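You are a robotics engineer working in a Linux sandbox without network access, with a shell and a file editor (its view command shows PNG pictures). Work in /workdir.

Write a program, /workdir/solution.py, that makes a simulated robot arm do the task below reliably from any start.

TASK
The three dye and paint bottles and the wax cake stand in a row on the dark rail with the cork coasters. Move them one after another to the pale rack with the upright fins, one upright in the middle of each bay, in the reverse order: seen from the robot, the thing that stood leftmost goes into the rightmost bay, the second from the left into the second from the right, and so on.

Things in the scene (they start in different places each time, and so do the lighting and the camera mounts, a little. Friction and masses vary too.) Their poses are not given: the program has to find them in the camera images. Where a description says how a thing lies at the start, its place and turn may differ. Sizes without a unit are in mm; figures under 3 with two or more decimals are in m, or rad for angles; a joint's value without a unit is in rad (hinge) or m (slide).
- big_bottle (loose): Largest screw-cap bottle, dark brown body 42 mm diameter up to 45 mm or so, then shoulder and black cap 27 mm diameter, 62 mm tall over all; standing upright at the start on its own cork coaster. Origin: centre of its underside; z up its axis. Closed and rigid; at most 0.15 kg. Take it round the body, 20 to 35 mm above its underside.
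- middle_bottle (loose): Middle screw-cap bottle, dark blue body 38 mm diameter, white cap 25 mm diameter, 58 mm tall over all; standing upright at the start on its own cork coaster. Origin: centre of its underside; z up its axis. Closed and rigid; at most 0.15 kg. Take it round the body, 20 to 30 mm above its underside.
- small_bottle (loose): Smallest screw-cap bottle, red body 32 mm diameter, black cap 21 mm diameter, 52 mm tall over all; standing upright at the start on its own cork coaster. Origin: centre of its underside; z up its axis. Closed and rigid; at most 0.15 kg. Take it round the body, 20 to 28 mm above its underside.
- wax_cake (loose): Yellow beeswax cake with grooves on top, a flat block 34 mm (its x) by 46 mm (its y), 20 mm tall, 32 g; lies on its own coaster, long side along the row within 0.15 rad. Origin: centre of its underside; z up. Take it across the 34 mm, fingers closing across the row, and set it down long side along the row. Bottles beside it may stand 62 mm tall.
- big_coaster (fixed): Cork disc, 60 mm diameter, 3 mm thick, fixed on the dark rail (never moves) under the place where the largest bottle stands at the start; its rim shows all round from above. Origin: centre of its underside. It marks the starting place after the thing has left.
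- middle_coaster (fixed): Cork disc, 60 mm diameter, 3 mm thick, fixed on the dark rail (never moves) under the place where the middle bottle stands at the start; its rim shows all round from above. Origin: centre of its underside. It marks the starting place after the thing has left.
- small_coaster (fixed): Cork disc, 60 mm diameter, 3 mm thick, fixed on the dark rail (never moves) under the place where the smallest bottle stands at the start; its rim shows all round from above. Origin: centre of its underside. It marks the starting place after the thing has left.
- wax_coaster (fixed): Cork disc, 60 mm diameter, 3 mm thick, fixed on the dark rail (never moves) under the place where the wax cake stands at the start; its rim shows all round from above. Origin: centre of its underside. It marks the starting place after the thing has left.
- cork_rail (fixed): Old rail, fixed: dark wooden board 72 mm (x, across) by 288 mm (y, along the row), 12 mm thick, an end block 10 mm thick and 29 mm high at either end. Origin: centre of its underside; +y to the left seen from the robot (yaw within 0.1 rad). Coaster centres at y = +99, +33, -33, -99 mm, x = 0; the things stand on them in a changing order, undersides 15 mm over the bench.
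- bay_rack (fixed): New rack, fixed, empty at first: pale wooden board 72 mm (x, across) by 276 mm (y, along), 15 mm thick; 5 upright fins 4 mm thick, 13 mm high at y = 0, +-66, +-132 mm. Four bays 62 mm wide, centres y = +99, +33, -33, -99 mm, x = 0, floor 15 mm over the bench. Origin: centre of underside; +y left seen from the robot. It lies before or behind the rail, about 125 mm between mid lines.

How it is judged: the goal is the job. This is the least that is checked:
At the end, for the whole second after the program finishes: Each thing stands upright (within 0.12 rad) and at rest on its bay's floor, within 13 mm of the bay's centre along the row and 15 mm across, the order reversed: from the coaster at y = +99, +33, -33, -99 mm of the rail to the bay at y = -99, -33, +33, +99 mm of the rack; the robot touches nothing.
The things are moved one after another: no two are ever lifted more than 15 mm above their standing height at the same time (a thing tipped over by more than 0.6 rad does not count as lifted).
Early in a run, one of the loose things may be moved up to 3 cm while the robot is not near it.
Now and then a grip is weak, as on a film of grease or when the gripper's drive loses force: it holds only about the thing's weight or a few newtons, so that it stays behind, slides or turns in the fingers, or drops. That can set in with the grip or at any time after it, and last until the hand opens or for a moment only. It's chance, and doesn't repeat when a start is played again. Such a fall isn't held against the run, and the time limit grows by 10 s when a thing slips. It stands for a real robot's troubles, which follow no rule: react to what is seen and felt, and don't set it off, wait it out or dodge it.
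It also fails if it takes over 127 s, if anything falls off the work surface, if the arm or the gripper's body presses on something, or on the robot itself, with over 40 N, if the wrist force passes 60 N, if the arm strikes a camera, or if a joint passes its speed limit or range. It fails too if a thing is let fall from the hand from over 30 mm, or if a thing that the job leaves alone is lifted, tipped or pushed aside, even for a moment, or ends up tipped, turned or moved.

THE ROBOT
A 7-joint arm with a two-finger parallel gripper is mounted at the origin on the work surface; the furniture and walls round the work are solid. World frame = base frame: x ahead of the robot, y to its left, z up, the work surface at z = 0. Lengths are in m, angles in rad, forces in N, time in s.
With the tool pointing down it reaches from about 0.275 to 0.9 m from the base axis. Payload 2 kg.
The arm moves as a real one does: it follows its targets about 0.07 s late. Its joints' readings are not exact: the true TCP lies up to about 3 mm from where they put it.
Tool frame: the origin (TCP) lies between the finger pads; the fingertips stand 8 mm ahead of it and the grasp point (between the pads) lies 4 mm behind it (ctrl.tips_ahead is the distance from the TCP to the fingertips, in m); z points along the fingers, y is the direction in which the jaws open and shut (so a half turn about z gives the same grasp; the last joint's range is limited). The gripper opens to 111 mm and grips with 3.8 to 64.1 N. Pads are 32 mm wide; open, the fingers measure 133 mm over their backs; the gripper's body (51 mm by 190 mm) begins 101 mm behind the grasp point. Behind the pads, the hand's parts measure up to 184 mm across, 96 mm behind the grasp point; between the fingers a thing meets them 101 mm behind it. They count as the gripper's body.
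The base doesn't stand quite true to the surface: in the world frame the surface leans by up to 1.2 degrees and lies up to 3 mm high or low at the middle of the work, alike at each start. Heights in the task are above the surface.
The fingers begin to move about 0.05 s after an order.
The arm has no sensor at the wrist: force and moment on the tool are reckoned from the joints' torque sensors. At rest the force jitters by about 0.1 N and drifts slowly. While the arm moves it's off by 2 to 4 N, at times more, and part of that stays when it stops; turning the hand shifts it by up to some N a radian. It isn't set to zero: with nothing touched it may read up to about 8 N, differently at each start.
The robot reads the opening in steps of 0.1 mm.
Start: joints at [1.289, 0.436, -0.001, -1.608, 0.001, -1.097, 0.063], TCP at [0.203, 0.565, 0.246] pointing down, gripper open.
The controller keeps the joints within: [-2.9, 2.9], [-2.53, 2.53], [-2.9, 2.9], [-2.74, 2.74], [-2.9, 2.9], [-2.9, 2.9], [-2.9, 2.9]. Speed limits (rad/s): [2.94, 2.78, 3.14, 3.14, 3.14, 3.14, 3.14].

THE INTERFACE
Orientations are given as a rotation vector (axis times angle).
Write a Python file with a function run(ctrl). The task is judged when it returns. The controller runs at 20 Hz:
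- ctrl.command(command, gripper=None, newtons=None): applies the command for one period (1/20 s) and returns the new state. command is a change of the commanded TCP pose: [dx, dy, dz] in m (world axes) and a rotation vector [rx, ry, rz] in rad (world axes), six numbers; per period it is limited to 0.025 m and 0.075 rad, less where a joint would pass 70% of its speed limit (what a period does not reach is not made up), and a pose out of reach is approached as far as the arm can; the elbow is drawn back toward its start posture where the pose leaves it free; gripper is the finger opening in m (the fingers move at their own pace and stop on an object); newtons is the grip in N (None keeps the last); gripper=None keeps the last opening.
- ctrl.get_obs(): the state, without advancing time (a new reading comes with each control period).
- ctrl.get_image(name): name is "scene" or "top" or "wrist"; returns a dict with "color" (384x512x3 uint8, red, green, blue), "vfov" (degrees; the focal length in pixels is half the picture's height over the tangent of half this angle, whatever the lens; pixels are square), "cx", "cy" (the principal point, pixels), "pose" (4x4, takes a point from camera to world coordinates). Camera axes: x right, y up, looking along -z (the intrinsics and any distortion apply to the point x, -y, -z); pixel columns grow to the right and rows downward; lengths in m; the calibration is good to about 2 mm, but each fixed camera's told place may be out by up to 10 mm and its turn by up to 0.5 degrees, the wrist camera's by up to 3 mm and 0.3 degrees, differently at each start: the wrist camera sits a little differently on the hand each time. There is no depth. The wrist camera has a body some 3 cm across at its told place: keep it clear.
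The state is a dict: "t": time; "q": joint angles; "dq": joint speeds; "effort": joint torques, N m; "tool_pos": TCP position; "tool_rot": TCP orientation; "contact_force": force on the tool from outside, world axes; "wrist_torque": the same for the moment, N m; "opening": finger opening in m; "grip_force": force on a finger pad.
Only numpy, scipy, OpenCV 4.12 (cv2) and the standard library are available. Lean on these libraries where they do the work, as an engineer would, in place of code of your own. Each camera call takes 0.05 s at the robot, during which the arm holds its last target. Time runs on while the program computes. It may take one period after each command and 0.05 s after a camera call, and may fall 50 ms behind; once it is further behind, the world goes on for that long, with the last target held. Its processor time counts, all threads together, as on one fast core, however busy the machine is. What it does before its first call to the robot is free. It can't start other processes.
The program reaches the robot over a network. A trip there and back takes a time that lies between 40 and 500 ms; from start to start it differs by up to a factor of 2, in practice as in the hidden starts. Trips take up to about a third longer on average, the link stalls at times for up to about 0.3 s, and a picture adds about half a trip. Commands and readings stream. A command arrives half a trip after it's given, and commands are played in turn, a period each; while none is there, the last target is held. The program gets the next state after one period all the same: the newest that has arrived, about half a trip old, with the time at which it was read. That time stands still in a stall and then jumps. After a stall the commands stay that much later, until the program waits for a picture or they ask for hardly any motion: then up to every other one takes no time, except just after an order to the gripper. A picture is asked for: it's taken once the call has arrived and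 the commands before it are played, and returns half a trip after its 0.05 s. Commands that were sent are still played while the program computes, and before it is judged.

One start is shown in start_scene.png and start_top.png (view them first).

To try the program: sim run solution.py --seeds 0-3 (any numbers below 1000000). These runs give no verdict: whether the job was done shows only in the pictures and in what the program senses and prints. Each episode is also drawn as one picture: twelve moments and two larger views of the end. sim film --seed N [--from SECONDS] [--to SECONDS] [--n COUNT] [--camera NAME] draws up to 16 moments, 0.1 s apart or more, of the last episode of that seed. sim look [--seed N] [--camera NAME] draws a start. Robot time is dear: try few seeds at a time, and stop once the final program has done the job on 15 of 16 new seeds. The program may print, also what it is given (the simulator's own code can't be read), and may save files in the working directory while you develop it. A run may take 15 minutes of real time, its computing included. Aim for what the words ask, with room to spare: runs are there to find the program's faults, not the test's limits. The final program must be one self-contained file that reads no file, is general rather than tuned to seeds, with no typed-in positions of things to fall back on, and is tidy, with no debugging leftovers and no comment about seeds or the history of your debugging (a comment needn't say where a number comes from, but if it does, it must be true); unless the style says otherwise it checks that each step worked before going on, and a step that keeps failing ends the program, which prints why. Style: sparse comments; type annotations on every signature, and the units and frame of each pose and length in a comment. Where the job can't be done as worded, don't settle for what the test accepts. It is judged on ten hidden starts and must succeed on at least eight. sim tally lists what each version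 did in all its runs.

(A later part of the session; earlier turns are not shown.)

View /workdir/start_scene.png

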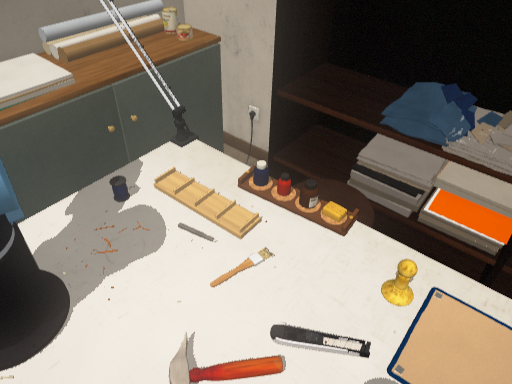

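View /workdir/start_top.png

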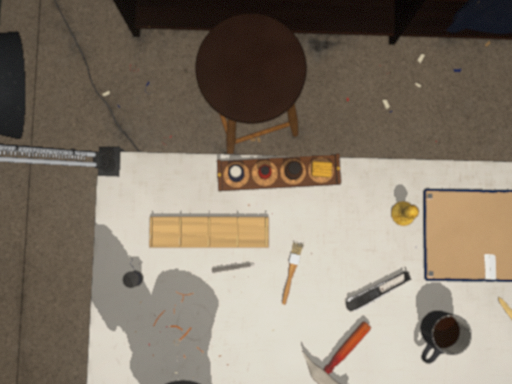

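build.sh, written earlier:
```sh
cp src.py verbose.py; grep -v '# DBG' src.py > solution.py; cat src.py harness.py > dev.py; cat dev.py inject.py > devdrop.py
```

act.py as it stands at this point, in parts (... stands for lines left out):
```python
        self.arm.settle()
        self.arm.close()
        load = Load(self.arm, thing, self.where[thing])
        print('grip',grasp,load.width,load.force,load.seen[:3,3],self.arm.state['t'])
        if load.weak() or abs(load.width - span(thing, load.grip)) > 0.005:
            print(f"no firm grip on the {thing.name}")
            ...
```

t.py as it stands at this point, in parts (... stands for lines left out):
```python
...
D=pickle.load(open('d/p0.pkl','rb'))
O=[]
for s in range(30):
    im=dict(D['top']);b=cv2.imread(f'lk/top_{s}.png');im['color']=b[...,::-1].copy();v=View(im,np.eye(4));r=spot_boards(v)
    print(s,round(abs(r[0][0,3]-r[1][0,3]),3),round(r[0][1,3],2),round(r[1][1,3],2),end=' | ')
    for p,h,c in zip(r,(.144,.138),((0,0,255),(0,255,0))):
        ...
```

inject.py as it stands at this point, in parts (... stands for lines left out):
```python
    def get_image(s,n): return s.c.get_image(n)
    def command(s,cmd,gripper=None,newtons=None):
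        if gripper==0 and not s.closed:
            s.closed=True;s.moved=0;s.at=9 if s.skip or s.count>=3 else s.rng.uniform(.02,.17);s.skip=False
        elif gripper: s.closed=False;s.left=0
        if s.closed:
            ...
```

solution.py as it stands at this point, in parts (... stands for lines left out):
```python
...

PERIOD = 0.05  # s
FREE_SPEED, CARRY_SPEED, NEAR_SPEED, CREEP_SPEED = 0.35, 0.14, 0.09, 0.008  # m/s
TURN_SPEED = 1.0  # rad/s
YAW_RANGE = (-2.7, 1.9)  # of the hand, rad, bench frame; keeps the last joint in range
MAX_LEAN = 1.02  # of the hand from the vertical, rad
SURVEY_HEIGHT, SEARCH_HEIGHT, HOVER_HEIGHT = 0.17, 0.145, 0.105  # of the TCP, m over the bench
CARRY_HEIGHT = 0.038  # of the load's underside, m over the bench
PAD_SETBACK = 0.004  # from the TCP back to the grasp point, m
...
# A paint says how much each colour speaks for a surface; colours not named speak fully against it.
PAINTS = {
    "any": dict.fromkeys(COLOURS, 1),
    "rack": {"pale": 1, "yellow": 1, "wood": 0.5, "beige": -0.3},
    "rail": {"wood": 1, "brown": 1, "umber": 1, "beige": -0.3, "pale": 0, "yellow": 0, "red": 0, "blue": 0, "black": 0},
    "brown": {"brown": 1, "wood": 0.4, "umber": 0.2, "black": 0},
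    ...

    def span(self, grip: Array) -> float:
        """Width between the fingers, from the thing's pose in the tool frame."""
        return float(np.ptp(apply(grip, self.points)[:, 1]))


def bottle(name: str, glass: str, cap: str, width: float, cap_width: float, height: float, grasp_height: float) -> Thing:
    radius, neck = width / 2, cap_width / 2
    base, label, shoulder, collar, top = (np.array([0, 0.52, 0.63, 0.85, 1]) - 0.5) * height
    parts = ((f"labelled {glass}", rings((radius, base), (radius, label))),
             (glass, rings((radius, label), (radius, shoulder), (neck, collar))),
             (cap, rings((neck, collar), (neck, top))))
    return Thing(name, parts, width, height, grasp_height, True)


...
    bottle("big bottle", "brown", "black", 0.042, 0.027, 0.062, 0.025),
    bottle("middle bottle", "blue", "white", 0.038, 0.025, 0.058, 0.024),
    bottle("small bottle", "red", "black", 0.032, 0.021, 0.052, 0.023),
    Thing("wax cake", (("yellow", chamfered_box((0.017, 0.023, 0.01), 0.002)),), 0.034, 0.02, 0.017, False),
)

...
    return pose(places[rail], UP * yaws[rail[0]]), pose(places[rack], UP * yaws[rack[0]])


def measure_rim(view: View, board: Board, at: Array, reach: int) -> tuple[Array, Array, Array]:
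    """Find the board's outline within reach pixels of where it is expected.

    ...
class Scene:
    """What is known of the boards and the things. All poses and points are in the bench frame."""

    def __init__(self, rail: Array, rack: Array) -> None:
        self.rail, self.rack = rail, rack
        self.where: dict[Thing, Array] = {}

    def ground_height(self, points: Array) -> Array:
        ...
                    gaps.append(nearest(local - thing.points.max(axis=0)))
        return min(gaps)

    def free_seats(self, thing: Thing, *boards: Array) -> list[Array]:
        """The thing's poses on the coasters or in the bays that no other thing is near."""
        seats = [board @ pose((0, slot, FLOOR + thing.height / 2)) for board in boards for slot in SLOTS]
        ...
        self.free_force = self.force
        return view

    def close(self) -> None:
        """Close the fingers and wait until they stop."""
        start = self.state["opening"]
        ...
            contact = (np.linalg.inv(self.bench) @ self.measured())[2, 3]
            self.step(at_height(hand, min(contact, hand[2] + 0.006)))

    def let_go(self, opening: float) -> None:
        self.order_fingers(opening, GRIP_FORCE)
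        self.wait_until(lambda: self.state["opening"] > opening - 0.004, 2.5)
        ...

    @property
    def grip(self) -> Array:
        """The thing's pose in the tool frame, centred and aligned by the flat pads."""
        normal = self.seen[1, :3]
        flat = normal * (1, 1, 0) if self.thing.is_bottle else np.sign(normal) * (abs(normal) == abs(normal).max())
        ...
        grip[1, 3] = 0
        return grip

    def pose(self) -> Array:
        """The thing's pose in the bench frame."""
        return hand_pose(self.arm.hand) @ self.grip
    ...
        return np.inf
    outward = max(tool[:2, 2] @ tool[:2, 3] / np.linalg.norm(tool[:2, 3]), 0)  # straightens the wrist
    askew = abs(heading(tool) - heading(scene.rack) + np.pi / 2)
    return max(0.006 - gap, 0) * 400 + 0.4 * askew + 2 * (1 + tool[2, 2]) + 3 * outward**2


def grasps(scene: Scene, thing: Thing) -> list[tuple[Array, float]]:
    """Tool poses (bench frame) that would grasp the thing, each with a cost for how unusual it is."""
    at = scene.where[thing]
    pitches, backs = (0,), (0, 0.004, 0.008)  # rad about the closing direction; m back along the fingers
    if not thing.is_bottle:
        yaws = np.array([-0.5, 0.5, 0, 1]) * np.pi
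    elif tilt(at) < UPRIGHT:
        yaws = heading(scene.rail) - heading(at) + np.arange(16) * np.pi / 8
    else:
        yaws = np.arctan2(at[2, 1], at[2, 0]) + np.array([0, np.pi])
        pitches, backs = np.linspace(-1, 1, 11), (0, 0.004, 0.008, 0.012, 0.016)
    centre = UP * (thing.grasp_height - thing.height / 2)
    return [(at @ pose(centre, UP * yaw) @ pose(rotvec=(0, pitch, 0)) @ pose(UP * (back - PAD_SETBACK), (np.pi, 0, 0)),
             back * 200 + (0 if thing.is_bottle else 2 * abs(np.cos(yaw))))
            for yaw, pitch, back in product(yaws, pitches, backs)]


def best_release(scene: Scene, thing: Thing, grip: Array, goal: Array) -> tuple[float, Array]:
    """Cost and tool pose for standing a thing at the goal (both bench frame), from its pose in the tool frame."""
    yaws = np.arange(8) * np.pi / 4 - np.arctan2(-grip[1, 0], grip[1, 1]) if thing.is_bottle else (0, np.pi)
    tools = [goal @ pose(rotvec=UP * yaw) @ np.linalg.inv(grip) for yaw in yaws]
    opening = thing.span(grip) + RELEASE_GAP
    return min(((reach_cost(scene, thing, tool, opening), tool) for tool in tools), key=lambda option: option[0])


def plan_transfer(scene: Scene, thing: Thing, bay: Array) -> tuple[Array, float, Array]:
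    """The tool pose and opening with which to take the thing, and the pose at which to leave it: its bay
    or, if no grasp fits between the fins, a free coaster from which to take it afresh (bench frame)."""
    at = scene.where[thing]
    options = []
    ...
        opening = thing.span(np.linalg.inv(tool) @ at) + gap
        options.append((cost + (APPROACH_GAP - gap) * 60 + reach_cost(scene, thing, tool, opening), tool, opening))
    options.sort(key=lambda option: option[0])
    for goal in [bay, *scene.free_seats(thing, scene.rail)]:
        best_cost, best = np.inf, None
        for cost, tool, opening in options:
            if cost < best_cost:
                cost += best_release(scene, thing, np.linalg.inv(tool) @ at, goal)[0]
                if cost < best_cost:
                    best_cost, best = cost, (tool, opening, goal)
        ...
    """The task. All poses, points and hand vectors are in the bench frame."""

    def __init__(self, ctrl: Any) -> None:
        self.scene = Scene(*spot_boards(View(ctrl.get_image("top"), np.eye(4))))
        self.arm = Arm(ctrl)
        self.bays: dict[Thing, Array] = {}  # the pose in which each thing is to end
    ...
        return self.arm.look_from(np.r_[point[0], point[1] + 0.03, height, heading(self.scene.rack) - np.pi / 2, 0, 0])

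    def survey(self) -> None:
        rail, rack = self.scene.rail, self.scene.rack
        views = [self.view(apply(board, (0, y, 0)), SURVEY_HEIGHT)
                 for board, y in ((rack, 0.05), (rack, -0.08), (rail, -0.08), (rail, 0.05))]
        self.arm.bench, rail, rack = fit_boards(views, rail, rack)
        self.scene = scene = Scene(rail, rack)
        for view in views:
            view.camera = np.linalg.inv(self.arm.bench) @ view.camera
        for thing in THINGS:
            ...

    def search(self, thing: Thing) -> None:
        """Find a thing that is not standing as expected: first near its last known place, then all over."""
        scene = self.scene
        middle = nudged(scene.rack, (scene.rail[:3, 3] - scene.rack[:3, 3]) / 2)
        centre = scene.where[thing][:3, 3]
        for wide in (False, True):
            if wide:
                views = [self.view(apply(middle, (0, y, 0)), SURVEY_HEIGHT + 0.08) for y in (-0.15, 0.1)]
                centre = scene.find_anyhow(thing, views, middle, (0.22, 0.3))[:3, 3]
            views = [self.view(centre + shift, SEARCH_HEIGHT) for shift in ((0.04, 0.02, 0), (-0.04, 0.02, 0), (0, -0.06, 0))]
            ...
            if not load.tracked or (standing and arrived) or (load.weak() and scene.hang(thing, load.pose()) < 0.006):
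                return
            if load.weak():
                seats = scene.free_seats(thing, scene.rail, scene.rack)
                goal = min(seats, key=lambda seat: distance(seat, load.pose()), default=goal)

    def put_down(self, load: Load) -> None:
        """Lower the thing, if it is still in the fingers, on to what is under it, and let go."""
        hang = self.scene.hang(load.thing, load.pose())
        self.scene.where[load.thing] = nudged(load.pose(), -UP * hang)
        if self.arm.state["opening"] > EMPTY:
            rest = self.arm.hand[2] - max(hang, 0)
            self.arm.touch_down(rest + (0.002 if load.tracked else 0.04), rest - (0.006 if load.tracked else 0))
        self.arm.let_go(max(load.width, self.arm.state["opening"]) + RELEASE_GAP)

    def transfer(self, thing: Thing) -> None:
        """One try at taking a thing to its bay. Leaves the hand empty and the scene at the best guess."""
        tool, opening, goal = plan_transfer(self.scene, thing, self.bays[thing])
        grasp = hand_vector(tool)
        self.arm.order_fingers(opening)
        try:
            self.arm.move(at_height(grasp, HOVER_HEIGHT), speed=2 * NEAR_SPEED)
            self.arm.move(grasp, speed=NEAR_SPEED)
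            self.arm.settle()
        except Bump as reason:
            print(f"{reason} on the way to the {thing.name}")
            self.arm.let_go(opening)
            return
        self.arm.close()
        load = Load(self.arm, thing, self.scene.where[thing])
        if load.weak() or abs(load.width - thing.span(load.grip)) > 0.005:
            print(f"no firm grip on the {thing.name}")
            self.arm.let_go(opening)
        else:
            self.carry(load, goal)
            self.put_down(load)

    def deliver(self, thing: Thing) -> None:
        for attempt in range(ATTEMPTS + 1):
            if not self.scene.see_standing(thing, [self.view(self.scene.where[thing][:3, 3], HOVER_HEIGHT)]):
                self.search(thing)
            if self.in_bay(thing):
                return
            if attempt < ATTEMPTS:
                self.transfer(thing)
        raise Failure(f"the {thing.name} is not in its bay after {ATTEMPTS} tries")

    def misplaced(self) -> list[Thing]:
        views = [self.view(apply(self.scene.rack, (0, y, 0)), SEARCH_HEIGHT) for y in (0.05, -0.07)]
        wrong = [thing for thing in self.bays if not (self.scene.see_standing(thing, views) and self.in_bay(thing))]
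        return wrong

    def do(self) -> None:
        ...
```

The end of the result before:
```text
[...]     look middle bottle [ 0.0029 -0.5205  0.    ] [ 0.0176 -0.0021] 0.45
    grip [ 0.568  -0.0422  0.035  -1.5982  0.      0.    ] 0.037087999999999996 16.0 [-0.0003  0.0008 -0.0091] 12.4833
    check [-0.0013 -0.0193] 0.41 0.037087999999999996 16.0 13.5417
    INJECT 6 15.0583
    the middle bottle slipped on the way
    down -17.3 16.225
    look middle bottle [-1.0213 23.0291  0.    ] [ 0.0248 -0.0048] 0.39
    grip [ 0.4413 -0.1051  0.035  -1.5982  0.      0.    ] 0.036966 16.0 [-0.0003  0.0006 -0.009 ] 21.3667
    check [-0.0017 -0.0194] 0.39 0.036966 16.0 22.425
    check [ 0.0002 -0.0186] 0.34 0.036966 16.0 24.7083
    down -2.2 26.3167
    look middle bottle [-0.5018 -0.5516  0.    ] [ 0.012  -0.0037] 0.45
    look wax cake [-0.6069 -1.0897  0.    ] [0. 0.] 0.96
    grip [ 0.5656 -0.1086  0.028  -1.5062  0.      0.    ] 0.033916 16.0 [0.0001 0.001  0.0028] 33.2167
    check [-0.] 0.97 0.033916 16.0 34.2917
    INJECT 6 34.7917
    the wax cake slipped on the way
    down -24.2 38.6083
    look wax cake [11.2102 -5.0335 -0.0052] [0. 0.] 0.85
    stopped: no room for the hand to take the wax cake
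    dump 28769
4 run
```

```bash
cd /workdir; sim film --seed 32 --from 34.5 --to 42 --n 8 --camera wrist;  sim film --seed 30 --from 44 --to 58 --n 12 --camera scene
```

View /workdir/pics/part_4_32.png

View /workdir/pics/part_5_30.png

```text
picture: /workdir/pics/part_4_32.png
picture: /workdir/pics/part_5_30.png
```

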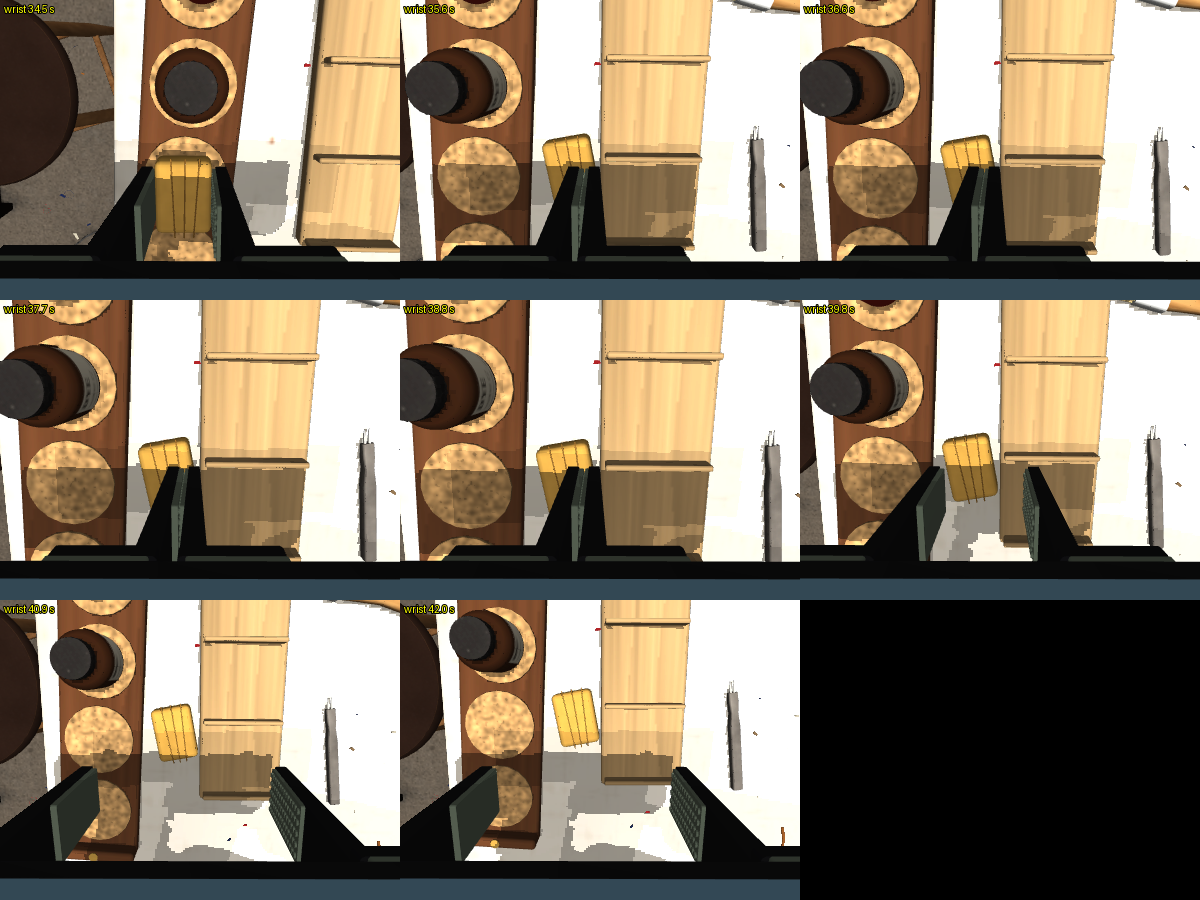

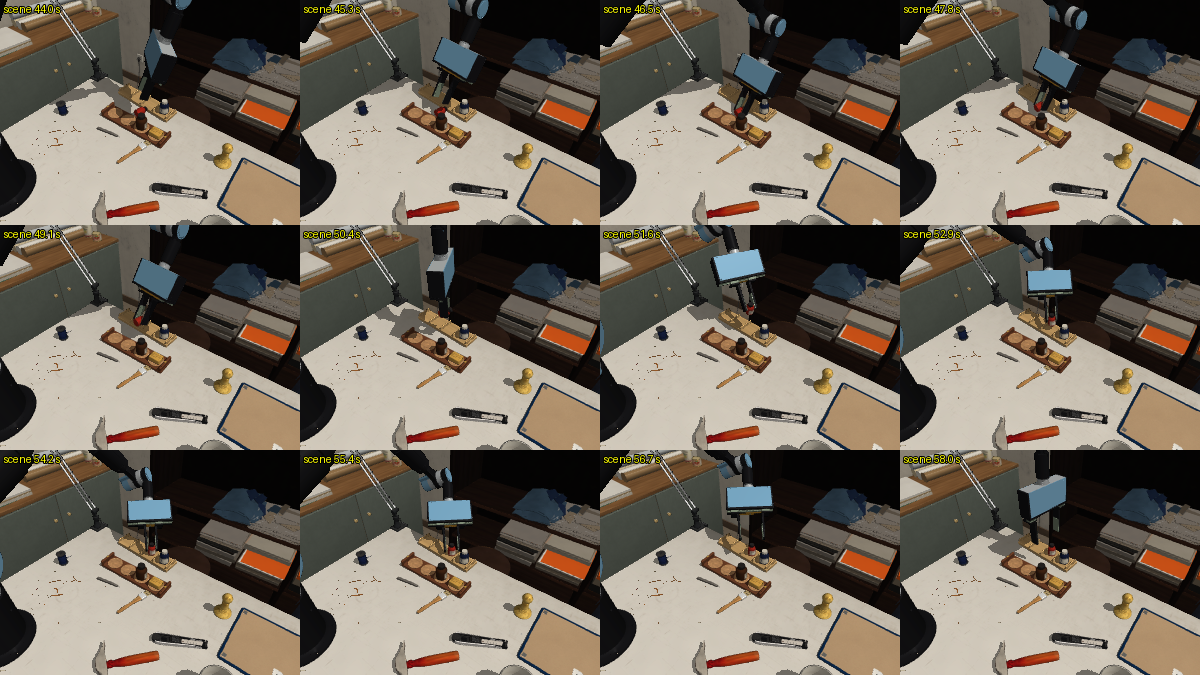

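```bash
cd /workdir; grep survey o | awk '{print}' | cut -c1-80 | paste - - - - | head; python3 - <<'E'
s=open('/workdir/src.py').read()
def rep(a,b):
    global s
    assert s.count(a)==1,(s.count(a),a)
    s=s.replace(a,b)
def between(a,b,new):
    global s
    i=s.index(a);j=s.index(b,i);s=s[:i]+new+s[j:]
rep("0.034, 0.02, 0.017, False","0.034, 0.02, 0.021, False")
rep("TURN_SPEED = 1.0  # rad/s\n","TURN_SPEED = 1.0  # rad/s\nCREEP_LEAD = 0.0012  # most by which the target runs ahead of the arm near a contact, m\nSAFE_GAP = 0.006  # the hand feels its way where it passes closer than this to something, m\n")
rep('''        return float(np.ptp(apply(grip, self.points)[:, 1]))
''','''        return float(np.ptp(apply(grip, self.points)[:, 1]))

    def squared(self, grip: Array) -> Array:
        """The thing's pose in the tool frame once the flat pads have centred and aligned it."""
        normal = grip[1, :3]
        flat = normal * (1, 1, 0) if self.is_bottle else np.sign(normal) * (abs(normal) == abs(normal).max())
        out = grip @ pose(rotvec=np.cross(flat / np.linalg.norm(flat), normal))
        out[1, 3] = 0
        return out
''')
between('''        """The thing's pose in the tool frame, centred and aligned''','    def pose(self)','''        """The thing's pose in the tool frame."""
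        return self.thing.squared(self.seen)

''')
between("    def close(self)","    def let_go",'''    def wait_for_fingers(self) -> None:
        readings: list[tuple[float, float]] = []

        def stopped() -> bool:
            now, opening = self.state["t"], self.state["opening"]
            readings.append((now, opening))
            return any(now - then > 0.14 and abs(opening - earlier) < 0.0003 for then, earlier in readings)

        self.wait_until(stopped, 2.5)

    def close(self) -> None:
        start = self.state["opening"]
        self.order_fingers(0.0, GRIP_FORCE)
        self.wait_until(lambda: self.state["opening"] < start - 0.002, 1.5)
        self.wait_for_fingers()

    def feel_down(self, highest: float, lowest: float) -> bool:
        """Lower the TCP until a contact is felt, which is expected between the two heights; False if none is."""
        hand, speed = self.hand, 0.0
        forces = [min(self.force[2], self.free_force[2] + TOUCH_FORCE)] * 4

        def height() -> float:
            return (np.linalg.inv(self.bench) @ self.measured())[2, 3]

        def touching() -> bool:
            forces.append(self.force[2])
            return forces[-1] - np.median(forces[-16:]) > TOUCH_FORCE

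        deadline = self.state["t"] + 12
        while hand[2] > lowest and not touching() and self.state["opening"] > EMPTY and self.state["t"] < deadline:
            speed = min(speed + 0.012, np.clip((hand[2] - highest) * 5, CREEP_SPEED, 0.05))
            limit = min(min(height(), highest) - CREEP_LEAD, hand[2])
            hand = at_height(hand, max(hand[2] - speed * PERIOD, limit))
            self.step(hand)
        touched = self.wait_until(touching, 0.4)
        print('down',touched,round((height()-highest)*1000,1),self.state['t'])  # DBG
        if touched:
            self.step(at_height(hand, min(height() + 0.0005, hand[2] + 0.006)))
        return touched

    def ease_grip(self) -> None:
        """A light grip lets the thing slide when it touches down."""
        for newtons in np.linspace(GRIP_FORCE, SETTING_FORCE, 5)[1:]:
            self.order_fingers(0.0, newtons)

''')
between("    def put_down","        self.arm.close()",'''    def put_down(self, load: Load) -> None:
        """Lower the thing, if it is still in the fingers, on to what is under it, and let go."""
        arm = self.arm
        hang = self.scene.hang(load.thing, load.pose())
        self.scene.where[load.thing] = nudged(load.pose(), -UP * hang)
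        if not load.tracked:
            arm.wait_for_fingers()
        if arm.state["opening"] > EMPTY:
            rest = arm.hand[2] - max(hang, 0)
            arm.ease_grip()
            if load.tracked:
                arm.feel_down(max(rest + 0.001, self.safe_height(load.thing, at_height(arm.hand, rest), load.width)), rest - 0.007)
            else:
                arm.feel_down(rest + 0.04, rest + 0.01)  # it hangs lower than it did
        arm.let_go(max(load.width, arm.state["opening"]) + RELEASE_GAP)

    def safe_height(self, thing: Thing, hand: Array, opening: float) -> float:
        """The lowest height over the given pose at which the hand is well clear of everything else."""
        points = apply(hand_pose(hand), hand_points(opening))
        rises = np.arange(0, 0.03, 0.002)
        return hand[2] + next((r for r in rises if self.scene.clearance(points + UP * r, thing) > SAFE_GAP), rises[-1])

    def approach(self, thing: Thing, grasp: Array, opening: float) -> None:
        arm = self.arm
        safe = self.safe_height(thing, grasp, opening)
        arm.order_fingers(opening)
        arm.move(at_height(grasp, HOVER_HEIGHT), speed=2 * NEAR_SPEED)
        arm.move(at_height(grasp, safe), speed=NEAR_SPEED)
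        arm.settle()
        arm.free_force = arm.force
        if safe > grasp[2] and arm.feel_down(safe, grasp[2]):
            if arm.hand[2] > grasp[2] + 0.008:
                raise Bump("the fingers landed on something")
            arm.move(raised(arm.hand, 0.001))

    def transfer(self, thing: Thing) -> None:
        """One try at taking a thing to its bay. Leaves the hand empty and the scene at the best guess."""
        tool, opening, goal = plan_transfer(self.scene, thing, self.bays[thing])
        try:
            self.approach(thing, hand_vector(tool), opening)
        except Bump as reason:
            print(f"{reason} on the way to the {thing.name}")
            self.arm.let_go(opening)
            return
''')
rep("print('grip',grasp,","print('grip',hand_vector(tool),")
rep("max(0.006 - gap, 0)","max(SAFE_GAP - gap, 0)")
between("def grasps(","def best_release",'''def grasps(scene: Scene, thing: Thing) -> list[tuple[Array, float]]:
    """Tool poses (bench frame) that would grasp the thing, each with a cost for how unusual it is."""
    at = scene.where[thing]
    # In the thing's frame: turns about its axis and about the closing direction (rad), shifts along
    # the pads and back along the fingers (m).
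    pitches, shifts, backs = (0,), (0,), (0, 0.004, 0.008)
    if not thing.is_bottle:
        yaws = np.add.outer(np.arange(4) * np.pi / 2, (0, -0.15, 0.15, -0.3, 0.3)).ravel()
        shifts, backs = (0, -0.005, 0.005), (-0.003, 0, 0.003)
    elif tilt(at) < UPRIGHT:
        yaws = heading(scene.rail) - heading(at) + np.arange(16) * np.pi / 8
    else:
        yaws = np.arctan2(at[2, 1], at[2, 0]) + np.array([0, np.pi])
        pitches, backs = np.linspace(-1, 1, 11), (0, 0.004, 0.008, 0.012, 0.016)
    options = []
    for yaw, pitch, shift, back in product(yaws, pitches, shifts, backs):
        tool = at @ pose(UP * (thing.grasp_height - thing.height / 2), UP * yaw) @ pose(rotvec=(0, pitch, 0))
        skew = 0 if thing.is_bottle else 2 * abs(np.cos(yaw)) + 2 * abs(np.sin(2 * yaw))
        options.append((tool @ pose((shift, 0, back - PAD_SETBACK), (np.pi, 0, 0)), 200 * (abs(back) + abs(shift)) + skew))
    return options


''')
rep("a free coaster from which","a bare place from which")
rep("for goal in [bay, *scene.free_seats(thing, scene.rail)]:","for goal in [bay, *scene.resting_places(thing)]:")
rep("best_release(scene, thing, np.linalg.inv(tool) @ at, goal)[0]","best_release(scene, thing, thing.squared(np.linalg.inv(tool) @ at), goal)[0]")
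rep('''    def __init__(self, rail: Array, rack: Array) -> None:
        self.rail, self.rack = rail, rack
''','''    def __init__(self, top: View) -> None:
        self.rail, self.rack = spot_boards(top)
        self.bare = bare_places(top, self.rail[:3, 3])
''')
between("    def free_seats","    def scan",'''    def free_seats(self, thing: Thing) -> list[Array]:
        """The thing's poses on the coasters and in the bays that no other thing is near."""
        seats = [board @ pose((0, slot, FLOOR + thing.height / 2)) for board in (self.rail, self.rack) for slot in SLOTS]
        others = [at for other, at in self.where.items() if other is not thing]
        return [seat for seat in seats if all(distance(seat, at) > 0.055 for at in others)]

    def resting_places(self, thing: Thing) -> list[Array]:
        """The thing's poses at the nearest few bare places on the bench."""
        places = [pose((x, y, thing.height / 2), UP * heading(self.rack)) for x, y in self.bare]
        return sorted(places, key=lambda place: distance(place, self.where[thing]))[:3]

''')
rep("def measure_rim",'''def bare_places(top: View, around: Array) -> Array:
    """Points (x, y, world frame) near the given one and within easy reach, with 55 mm of bare bench all round."""
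    step = 0.005  # m
    x, y = np.meshgrid(np.arange(-0.3, 0.3, step), np.arange(-0.35, 0.35, step), indexing="ij")
    grid = np.stack([x + around[0], y + around[1], np.zeros_like(x)], axis=-1)
    bare = np.pad(top.sample(top.evidence("bench")[0], grid) > 0, 1).astype(np.uint8)
    room = cv2.distanceTransform(bare, cv2.DIST_L2, 5)[1:-1, 1:-1] * step
    good = (room > 0.055) & (np.linalg.norm(grid, axis=-1) > 0.38)
    return grid[::4, ::4][good[::4, ::4], :2]


def measure_rim''')
rep('''    "rack": {"pale"''','''    "bench": {"white": 1},
    "rack": {"pale"''')
rep("scene.free_seats(thing, scene.rail, scene.rack)","scene.free_seats(thing)")
rep('Scene(*spot_boards(View(ctrl.get_image("top"), np.eye(4))))','Scene(View(ctrl.get_image("top"), np.eye(4)))')
between("        rail, rack = self.scene.rail, self.scene.rack\n        views","        for view in views:",'''        scene = self.scene
        views = [self.view(apply(board, (0, y, 0)), SURVEY_HEIGHT)
                 for board, y in ((scene.rack, 0.05), (scene.rack, -0.08), (scene.rail, -0.08), (scene.rail, 0.05))]
        self.arm.bench, rail, rack = fit_boards(views, scene.rail, scene.rack)
        scene.rail, scene.rack = rail, rack
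''')
between("    def deliver","            if self.in_bay(thing):",'''    def locate(self, thing: Thing) -> None:
        """Measure a thing afresh from above, and its neighbours with it."""
        where = self.scene.where
        views = [self.view(where[thing][:3, 3], HOVER_HEIGHT)]
        for other in THINGS:
            if other is not thing and distance(where[other], where[thing]) < 0.09:
                self.scene.see_standing(other, views)
        if not self.scene.see_standing(thing, views):
            self.search(thing)

    def deliver(self, thing: Thing) -> None:
        for attempt in range(ATTEMPTS + 1):
            self.locate(thing)
''')
open('/workdir/src.py','w').write(s)
E
sh build.sh; python3 - <<'E'
from verbose import *
import pickle
D=pickle.load(open('d/p0.pkl','rb'));O=[]
for s in range(30):
    im=dict(D['top']);b=cv2.imread(f'lk/top_{s}.png');im['color']=b[...,::-1].copy();v=View(im,np.eye(4));sc=Scene(v)
    for p,h,c in zip((sc.rail,sc.rack),(.144,.138),((0,0,255),(0,255,0))):
        cv2.polylines(b,[v.project(apply(p,np.array([[.036,h,.015],[.036,-h,.015],[-.036,-h,.015],[-.036,h,.015]]))).round().astype(np.int32)],True,c)
    for x,y in sc.bare: cv2.circle(b,tuple(v.project(np.array([x,y,0])).astype(int).tolist()),2,(255,0,0),-1)
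    O.append(b[120:310,110:420])
cv2.imwrite('m.png',np.vstack([np.hstack(O[i:i+5]) for i in range(0,30,5)]))
E
sed -i 's/s.rng.uniform(.02,.17)/s.rng.uniform(.015,.13)/' inject.py; sh build.sh;  sim run devdrop.py --seeds 32-35 > o; grep -v -e '^    route' -e picture o | cut -c1-150 | grep -v 'look.*\[-\?[ 0-1]\?[0-3]\.[0-9]* *-\?[0-3]\.[0-9]* '
```

View /workdir/m.png

```text
    survey big bottle [-0.4179 33.8992 46.    ] 0.54	    survey middle bottle [ -0.0019 -31.8206  44.    ] 0.41	    survey small bottle [  0.3654 101.1993  41.    ] 0.57	    survey wax cake [ -0.7076 -99.0484  25.    ] 0.96
    survey big bottle [  3.4393 -32.5556  46.    ] 0.59	    survey middle bottle [ 3.6555 99.3971 44.    ] 0.44	    survey small bottle [ 3.3949 33.2538 41.    ] 0.65	    survey wax cake [  3.5817 -99.2386  25.    ] 0.92
    survey big bottle [ -0.1838 -98.3902  46.    ] 0.72	    survey middle bottle [  0.1186 -32.8072  44.    ] 0.4	    survey small bottle [-0.0096 34.0449 41.    ] 0.63	    survey wax cake [  0.1901 100.3312  25.    ] 0.86
    survey big bottle [  0.2128 -32.6174  46.    ] 0.58	    survey middle bottle [-0.0771 99.3399 44.    ] 0.42	    survey small bottle [ -0.068  -99.0099  41.    ] 0.52	    survey wax cake [-0.0545 33.4727 25.    ] 0.93
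seed 32: ran (86.98 s, 3.32 s of it while the program computed)
  peaks (forces smoothed over 0.04 s; joint_speed as a share of its limit): {'wrist_N': 16.1, 'joint_speed': 0.57}
  printed:
    boards [    2.1    16.9    -6.3     2.1   -16.     12.4     2.1   -16.5     2.8 -1367.5 -1293.7    -0.2    -0.4    -0. ] [47, 58, 47, 68, 67, 51, 
    survey big bottle [  0.2074 -32.6176  46.    ] 0.59
    survey middle bottle [-0.0762 98.9891 44.    ] 0.42
    survey small bottle [ -0.0513 -99.0056  41.    ] 0.52
    survey wax cake [-0.1132 33.4455 25.    ] 0.92
    grip [ 0.5681 -0.0422  0.035  -1.5984  0.      0.    ] 0.037087999999999996 16.0 [-0.0002  0.0008 -0.0091] 12.675
    check [-0.0016 -0.0203] 0.41 0.037087999999999996 16.0 13.7417
    INJECT 3 14.7583
    the middle bottle slipped on the way
    look middle bottle [16.9615 62.05   -0.    ] [-0.2177  0.8822] 0.18
    anyhow [0.4352 0.0137 0.0211] [-0.3456  0.9277 -0.1412] 7380.452286900794 7354.075905055261
    search middle bottle [0.4351 0.0147 0.019 ] [-0.3786  0.9255  0.    ] 0.41 21.2667
    grip [ 0.4362  0.0121  0.0224 -1.1825 -0.5708  0.    ] 0.036966 16.0 [-0.004   0.0009  0.002 ] 25.3333
    check [-0.0001 -0.0064] 0.48 0.036966 16.0 26.55
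    check [-0.     -0.0021] 0.45 0.036966 16.0 30.7
    down True -1.1 32.35
    grip [ 0.5655 -0.1087  0.032  -1.5111  0.      0.    ] 0.033916 15.9 [-0.0006  0.001   0.0069] 40.25
    check [0.] 0.97 0.033916 15.9 41.425
    INJECT 3 42.475
    check [-0.018] 0.57 0.03294 16.4 43.0333
    the wax cake slipped on the way
    check [-0.018] 0.53 0.033184 16.0 44.5
    down True 6.8 45.3
    look wax cake [-1.7444 20.7597  0.    ] [0. 0.] 1.0
    down True -6.3 51.55
    grip [ 0.4449 -0.2087  0.032  -1.5335  0.      0.    ] 0.033916 16.0 [-0.0017 -0.      0.0121] 52.8167
    check [-0.0002] 1.0 0.033916 16.0 53.8917
    check [-0.0002] 1.0 0.033916 16.0 54.8667
    down True -1.4 56.4667
    look small bottle [-29.9641 -53.8805 -15.    ] [0. 0.] 0.0
    grip [ 0.5637 -0.1743  0.036  -1.5984  0.      0.    ] 0.040992 16.0 [ 0.0001  0.0006 -0.0101] 63.1167
    check [-0.0016 -0.0278] 0.63 0.040992 16.0 64.1833
    INJECT 6 65.1
    check [ 0.0199 -0.0307] 0.65 0.03965 16.2 65.7167
    the big bottle slipped on the way
    check [ 0.0002 -0.0099] 0.67 0.03965 15.8 66.775
    check [ 0.     -0.0056] 0.66 0.03965 15.8 67.7167
    down True 3.0 68.6167
    grip [ 0.5615 -0.2406  0.034  -1.5984  0.      0.    ] 0.03111 16.0 [-0.0003  0.0005 -0.0071] 75.0667
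    check [-0.0005 -0.0228] 0.67 0.03111 16.0 76.125
    check [-0.0008 -0.0258] 0.67 0.03111 16.0 78.8417
    down True -1.3 80.35
    final [[0.2, 1.1], [-0.3, 0.4], [-0.8, 1.3], [-0.4, 0.6]]
    done: each thing was seen standing in its bay
    dump 28769
seed 33: ran (122.82 s, 3.6 s of it while the program computed)
  peaks (forces smoothed over 0.04 s; joint_speed as a share of its limit): {'wrist_N': 13.34, 'joint_speed': 0.51}
  printed:
    boards [    0.6    17.1    -6.4     3.7    -1.7    15.4     2.2    -3.6    12.6 -1522.3 -1037.6    -0.3    -0.4     4.2] [41, 61, 45, 64, 64, 38, 
    survey big bottle [  0.1388 -32.5088  46.    ] 0.77
    survey middle bottle [  0.3553 -98.7005  44.    ] 0.43
    survey small bottle [  0.6739 100.3357  41.    ] 0.63
    survey wax cake [ 0.1253 33.621  25.    ] 0.92
    grip [ 0.556  -0.1456  0.034  -1.6154  0.      0.    ] 0.030744 16.0 [-0.      0.0011 -0.007 ] 14.1167
    check [-0.001  -0.0247] 0.71 0.030744 16.0 15.2667
    INJECT 6 15.6833
    the small bottle slipped on the way
    anyhow [ 0.4966 -0.1377  0.0192] [-0.9663  0.0451  0.2536] 7414.774584751845 7125.481407890823
    search small bottle [ 0.4983 -0.1373  0.016 ] [-0.997   0.0779  0.    ] 0.77 22.725
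    down False -12.5 39.25
    grip [ 0.4991 -0.1374  0.0194 -0.078  -0.5708  0.    ] 0.030987999999999998 15.9 [0.0014 0.0011 0.0066] 40.2
    check [-0.0017 -0.2859] 0.91 0.030987999999999998 15.9 41.4917
    check [ 0.0002 -0.0087] 0.82 0.030987999999999998 15.9 45.2333
    down True -4.8 47.9417
    look small bottle [-0.9409 -6.2374 -0.    ] [ 0.0177 -0.0095] 0.66
    grip [ 0.4442 -0.2809  0.034  -1.6154  0.      0.    ] 0.030866 16.0 [-0.0001  0.001  -0.0071] 54.4417
    check [-0.0009 -0.0229] 0.73 0.030866 16.0 55.575
    check [-0.0009 -0.0234] 0.71 0.030866 16.0 56.625
    down True -1.2 58.1167
    grip [ 0.5528 -0.212   0.032  -1.4902  0.      0.    ] 0.033916 15.9 [-0.      0.002   0.0069] 65.35
    check [0.001] 0.96 0.033916 15.9 66.5083
    INJECT 3 67.5083
    the wax cake slipped on the way
    look small bottle [ 51.9638 -45.8319 -15.    ] [-0.0008 -0.0007] 0.02
    look wax cake [-4.7329 -0.4079  0.    ] [0. 0.] 0.95
    grip [ 0.4396 -0.2091  0.032  -1.7187  0.      0.    ] 0.033916 16.0 [-0.0004  0.0013  0.007 ] 74.1417
    check [0.0013] 0.96 0.033916 16.0 75.3
    check [-0.] 0.96 0.033916 16.0 76.35
    down True -1.0 77.8
    look small bottle [ 49.3515 -46.3124 -15.    ] [ 0.0117 -0.0193] 0.01
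    grip [ 0.5497 -0.2779  0.036  -1.6154  0.      0.    ] 0.04087 16.0 [ 0.0002  0.0012 -0.0101] 85.0333
    check [-0.0007 -0.025 ] 0.7 0.04087 16.0 86.2
    INJECT 3 87.1417
    check [ 0.0205 -0.3414] 0.47 0.039894 16.0 87.8917
    the big bottle slipped on the way
    check [0.0198 0.3989] 0.67 0.039894 16.0 89.0417
    the big bottle did not come up with the hand
    down False -8.3 92.2833
    grip [ 0.5391 -0.1565  0.036  -1.6154  0.      0.    ] 0.04087 16.0 [ 0.0002  0.0012 -0.0101] 97.5417
    check [0.0008 0.005 ] 0.68 0.04087 16.0 98.6833
    check [-0.003  -0.0322] 0.78 0.04087 16.0 100.375
    down True -1.2 101.8917
    grip [ 0.5466 -0.344   0.035  -1.6154  0.      0.    ] 0.0366 16.0 [-0.      0.0011 -0.009 ] 109.4
    check [-0.0022 -0.0388] 0.4 0.0366 16.0 110.5667
    check [-0.0054 -0.0626] 0.47 0.0366 16.0 114.1583
    down True -1.3 115.6583
    final [[-0.4, 0.0], [-0.6, -0.0], [-0.7, 1.1], [-1.0, 0.3]]
    done: each thing was seen standing in its bay
    dump 15016
seed 34: ran (32.49 s, 2.33 s of it while the program computed)
  peaks (forces smoothed over 0.04 s; joint_speed as a share of its limit): {'wrist_N': 18.31, 'joint_speed': 0.28}
  printed:
    boards [    2.8    17.     -6.6     6.1    11.4    16.9     6.6    12.7     8.9 -1174.3 -1085.1    -0.8    -0.      6.4] [36, 65, 34, 63, 62, 48, 
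    survey big bottle [ 0.374  33.9025 46.    ] 0.6
    survey middle bottle [  0.2647 100.5566  44.    ] 0.33
    survey small bottle [  0.4771 -32.6156  41.    ] 0.62
    survey wax cake [  0.1093 -98.9771  25.    ] 0.96
    grip [ 0.4358  0.0107  0.035  -1.5339  0.      0.    ] 0.037087999999999996 16.0 [ 0.0008 -0.0001 -0.009 ] 14.375
    check [-0.0034 -0.0348] 0.35 0.037087999999999996 16.0 15.7833
    INJECT 3 16.6333
    the middle bottle slipped on the way
    look middle bottle [-36.3847  20.4998 -15.0001] [ 0.0605 -0.0279] -0.77
    anyhow [0.6091 0.1683 0.0142] [-0.3442 -0.8699  0.3533] 814.2809091546817 780.7185506796226
    search middle bottle [0.6091 0.1683 0.0142] [-0.3442 -0.8699  0.3533] 0.13 24.4333
    anyhow [0.5902 0.1682 0.0464] [ 0.8882  0.4123 -0.2026] 712.0063834686815 657.7862332904873
    stopped: the arm does not reach its target
    dump 15391
seed 35: ran (92.52 s, 2.94 s of it while the program computed)
  peaks (forces smoothed over 0.04 s; joint_speed as a share of its limit): {'wrist_N': 18.43, 'joint_speed': 0.31}
  printed:
    boards [   -2.1    16.9    -6.4     2.8     3.     12.1     3.8     2.      3.4 -1222.  -1094.     -0.     -2.1    12.8] [31, 63, 44, 64, 66, 12, 
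    survey big bottle [-0.6169 33.835  46.    ] 0.72
    survey middle bottle [  0.2547 -32.2824  44.    ] 0.37
    survey small bottle [  0.6032 101.0288  41.    ] 0.47
    survey wax cake [ -0.322  -99.0386  25.    ] 0.92
    grip [ 0.5507 -0.1803  0.034  -1.4787  0.      0.    ] 0.03111 16.0 [-0.0001  0.0018 -0.007 ] 14.7917
    check [-0.0012 -0.0295] 0.62 0.03111 16.0 16.0333
    INJECT 6 16.6417
    check [ 0.0212 -0.022 ] 0.63 0.029402 15.7 17.45
    the small bottle slipped on the way
    check [ 0.0004 -0.0221] 0.67 0.029402 15.7 18.6
    check [-0.0003 -0.0237] 0.68 0.029402 15.7 20.1833
    down True 1.3 21.4833
    grip [ 0.5565 -0.2463  0.036  -1.4787  0.      0.    ] 0.040992 16.0 [ 0.0002  0.002  -0.01  ] 28.9333
    check [-0.0001 -0.0188] 0.73 0.040992 16.0 30.15
    check [-0.0011 -0.0224] 0.76 0.040992 16.0 32.3667
    down True -1.1 33.8833
    grip [ 0.5624 -0.3124  0.035  -1.4787  0.      0.    ] 0.036966 16.0 [-0.0001  0.0015 -0.009 ] 41.7083
    check [-0.0012 -0.0232] 0.35 0.036966 16.0 42.925
    INJECT 3 43.5333
    check [0.0427 0.0603] 0.44 0.036234 15.9 44.3417
    the middle bottle slipped on the way
    check [-0.0019  0.0337] 0.43 0.036234 15.9 45.8083
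    check [-0.002   0.0371] 0.44 0.036234 15.9 48.3083
    down False -8.2 52.1083
    look middle bottle [ 5.5228 -8.2606 -0.    ] [ 0.0119 -0.0012] 0.36
    grip [ 0.4464 -0.1346  0.035  -1.4787  0.      0.    ] 0.036844 16.0 [ 0.0001  0.0017 -0.009 ] 58.0583
    check [ 0.0007 -0.0025] 0.37 0.036844 16.0 59.2667
    check [ 0.0004 -0.0069] 0.37 0.036844 16.0 60.3667
    down True 3.1 61.375
    grip [ 0.5686 -0.3782  0.032  -1.3648  0.      0.    ] 0.033916 16.0 [0.     0.0018 0.007 ] 69.6833
    check [0.002] 0.94 0.033916 16.0 70.9167
    INJECT 6 71.5167
    the wax cake slipped on the way
    look wax cake [  1.9068 -39.6877  -0.0027] [0. 0.] 0.93
    grip [ 0.5617 -0.3133  0.032  -1.3623  0.      0.    ] 0.033916 16.0 [-0.      0.0023  0.0069] 78.8333
    check [0.] 0.93 0.033916 16.0 80.0417
    check [0.001] 0.92 0.033916 16.0 83.5917
    down True -1.2 85.1167
    final [[-0.3, 0.6], [-0.3, 0.5], [-1.9, 0.5], [-1.5, 0.6]]
    done: each thing was seen standing in its bay
    dump 27294
4 run
```

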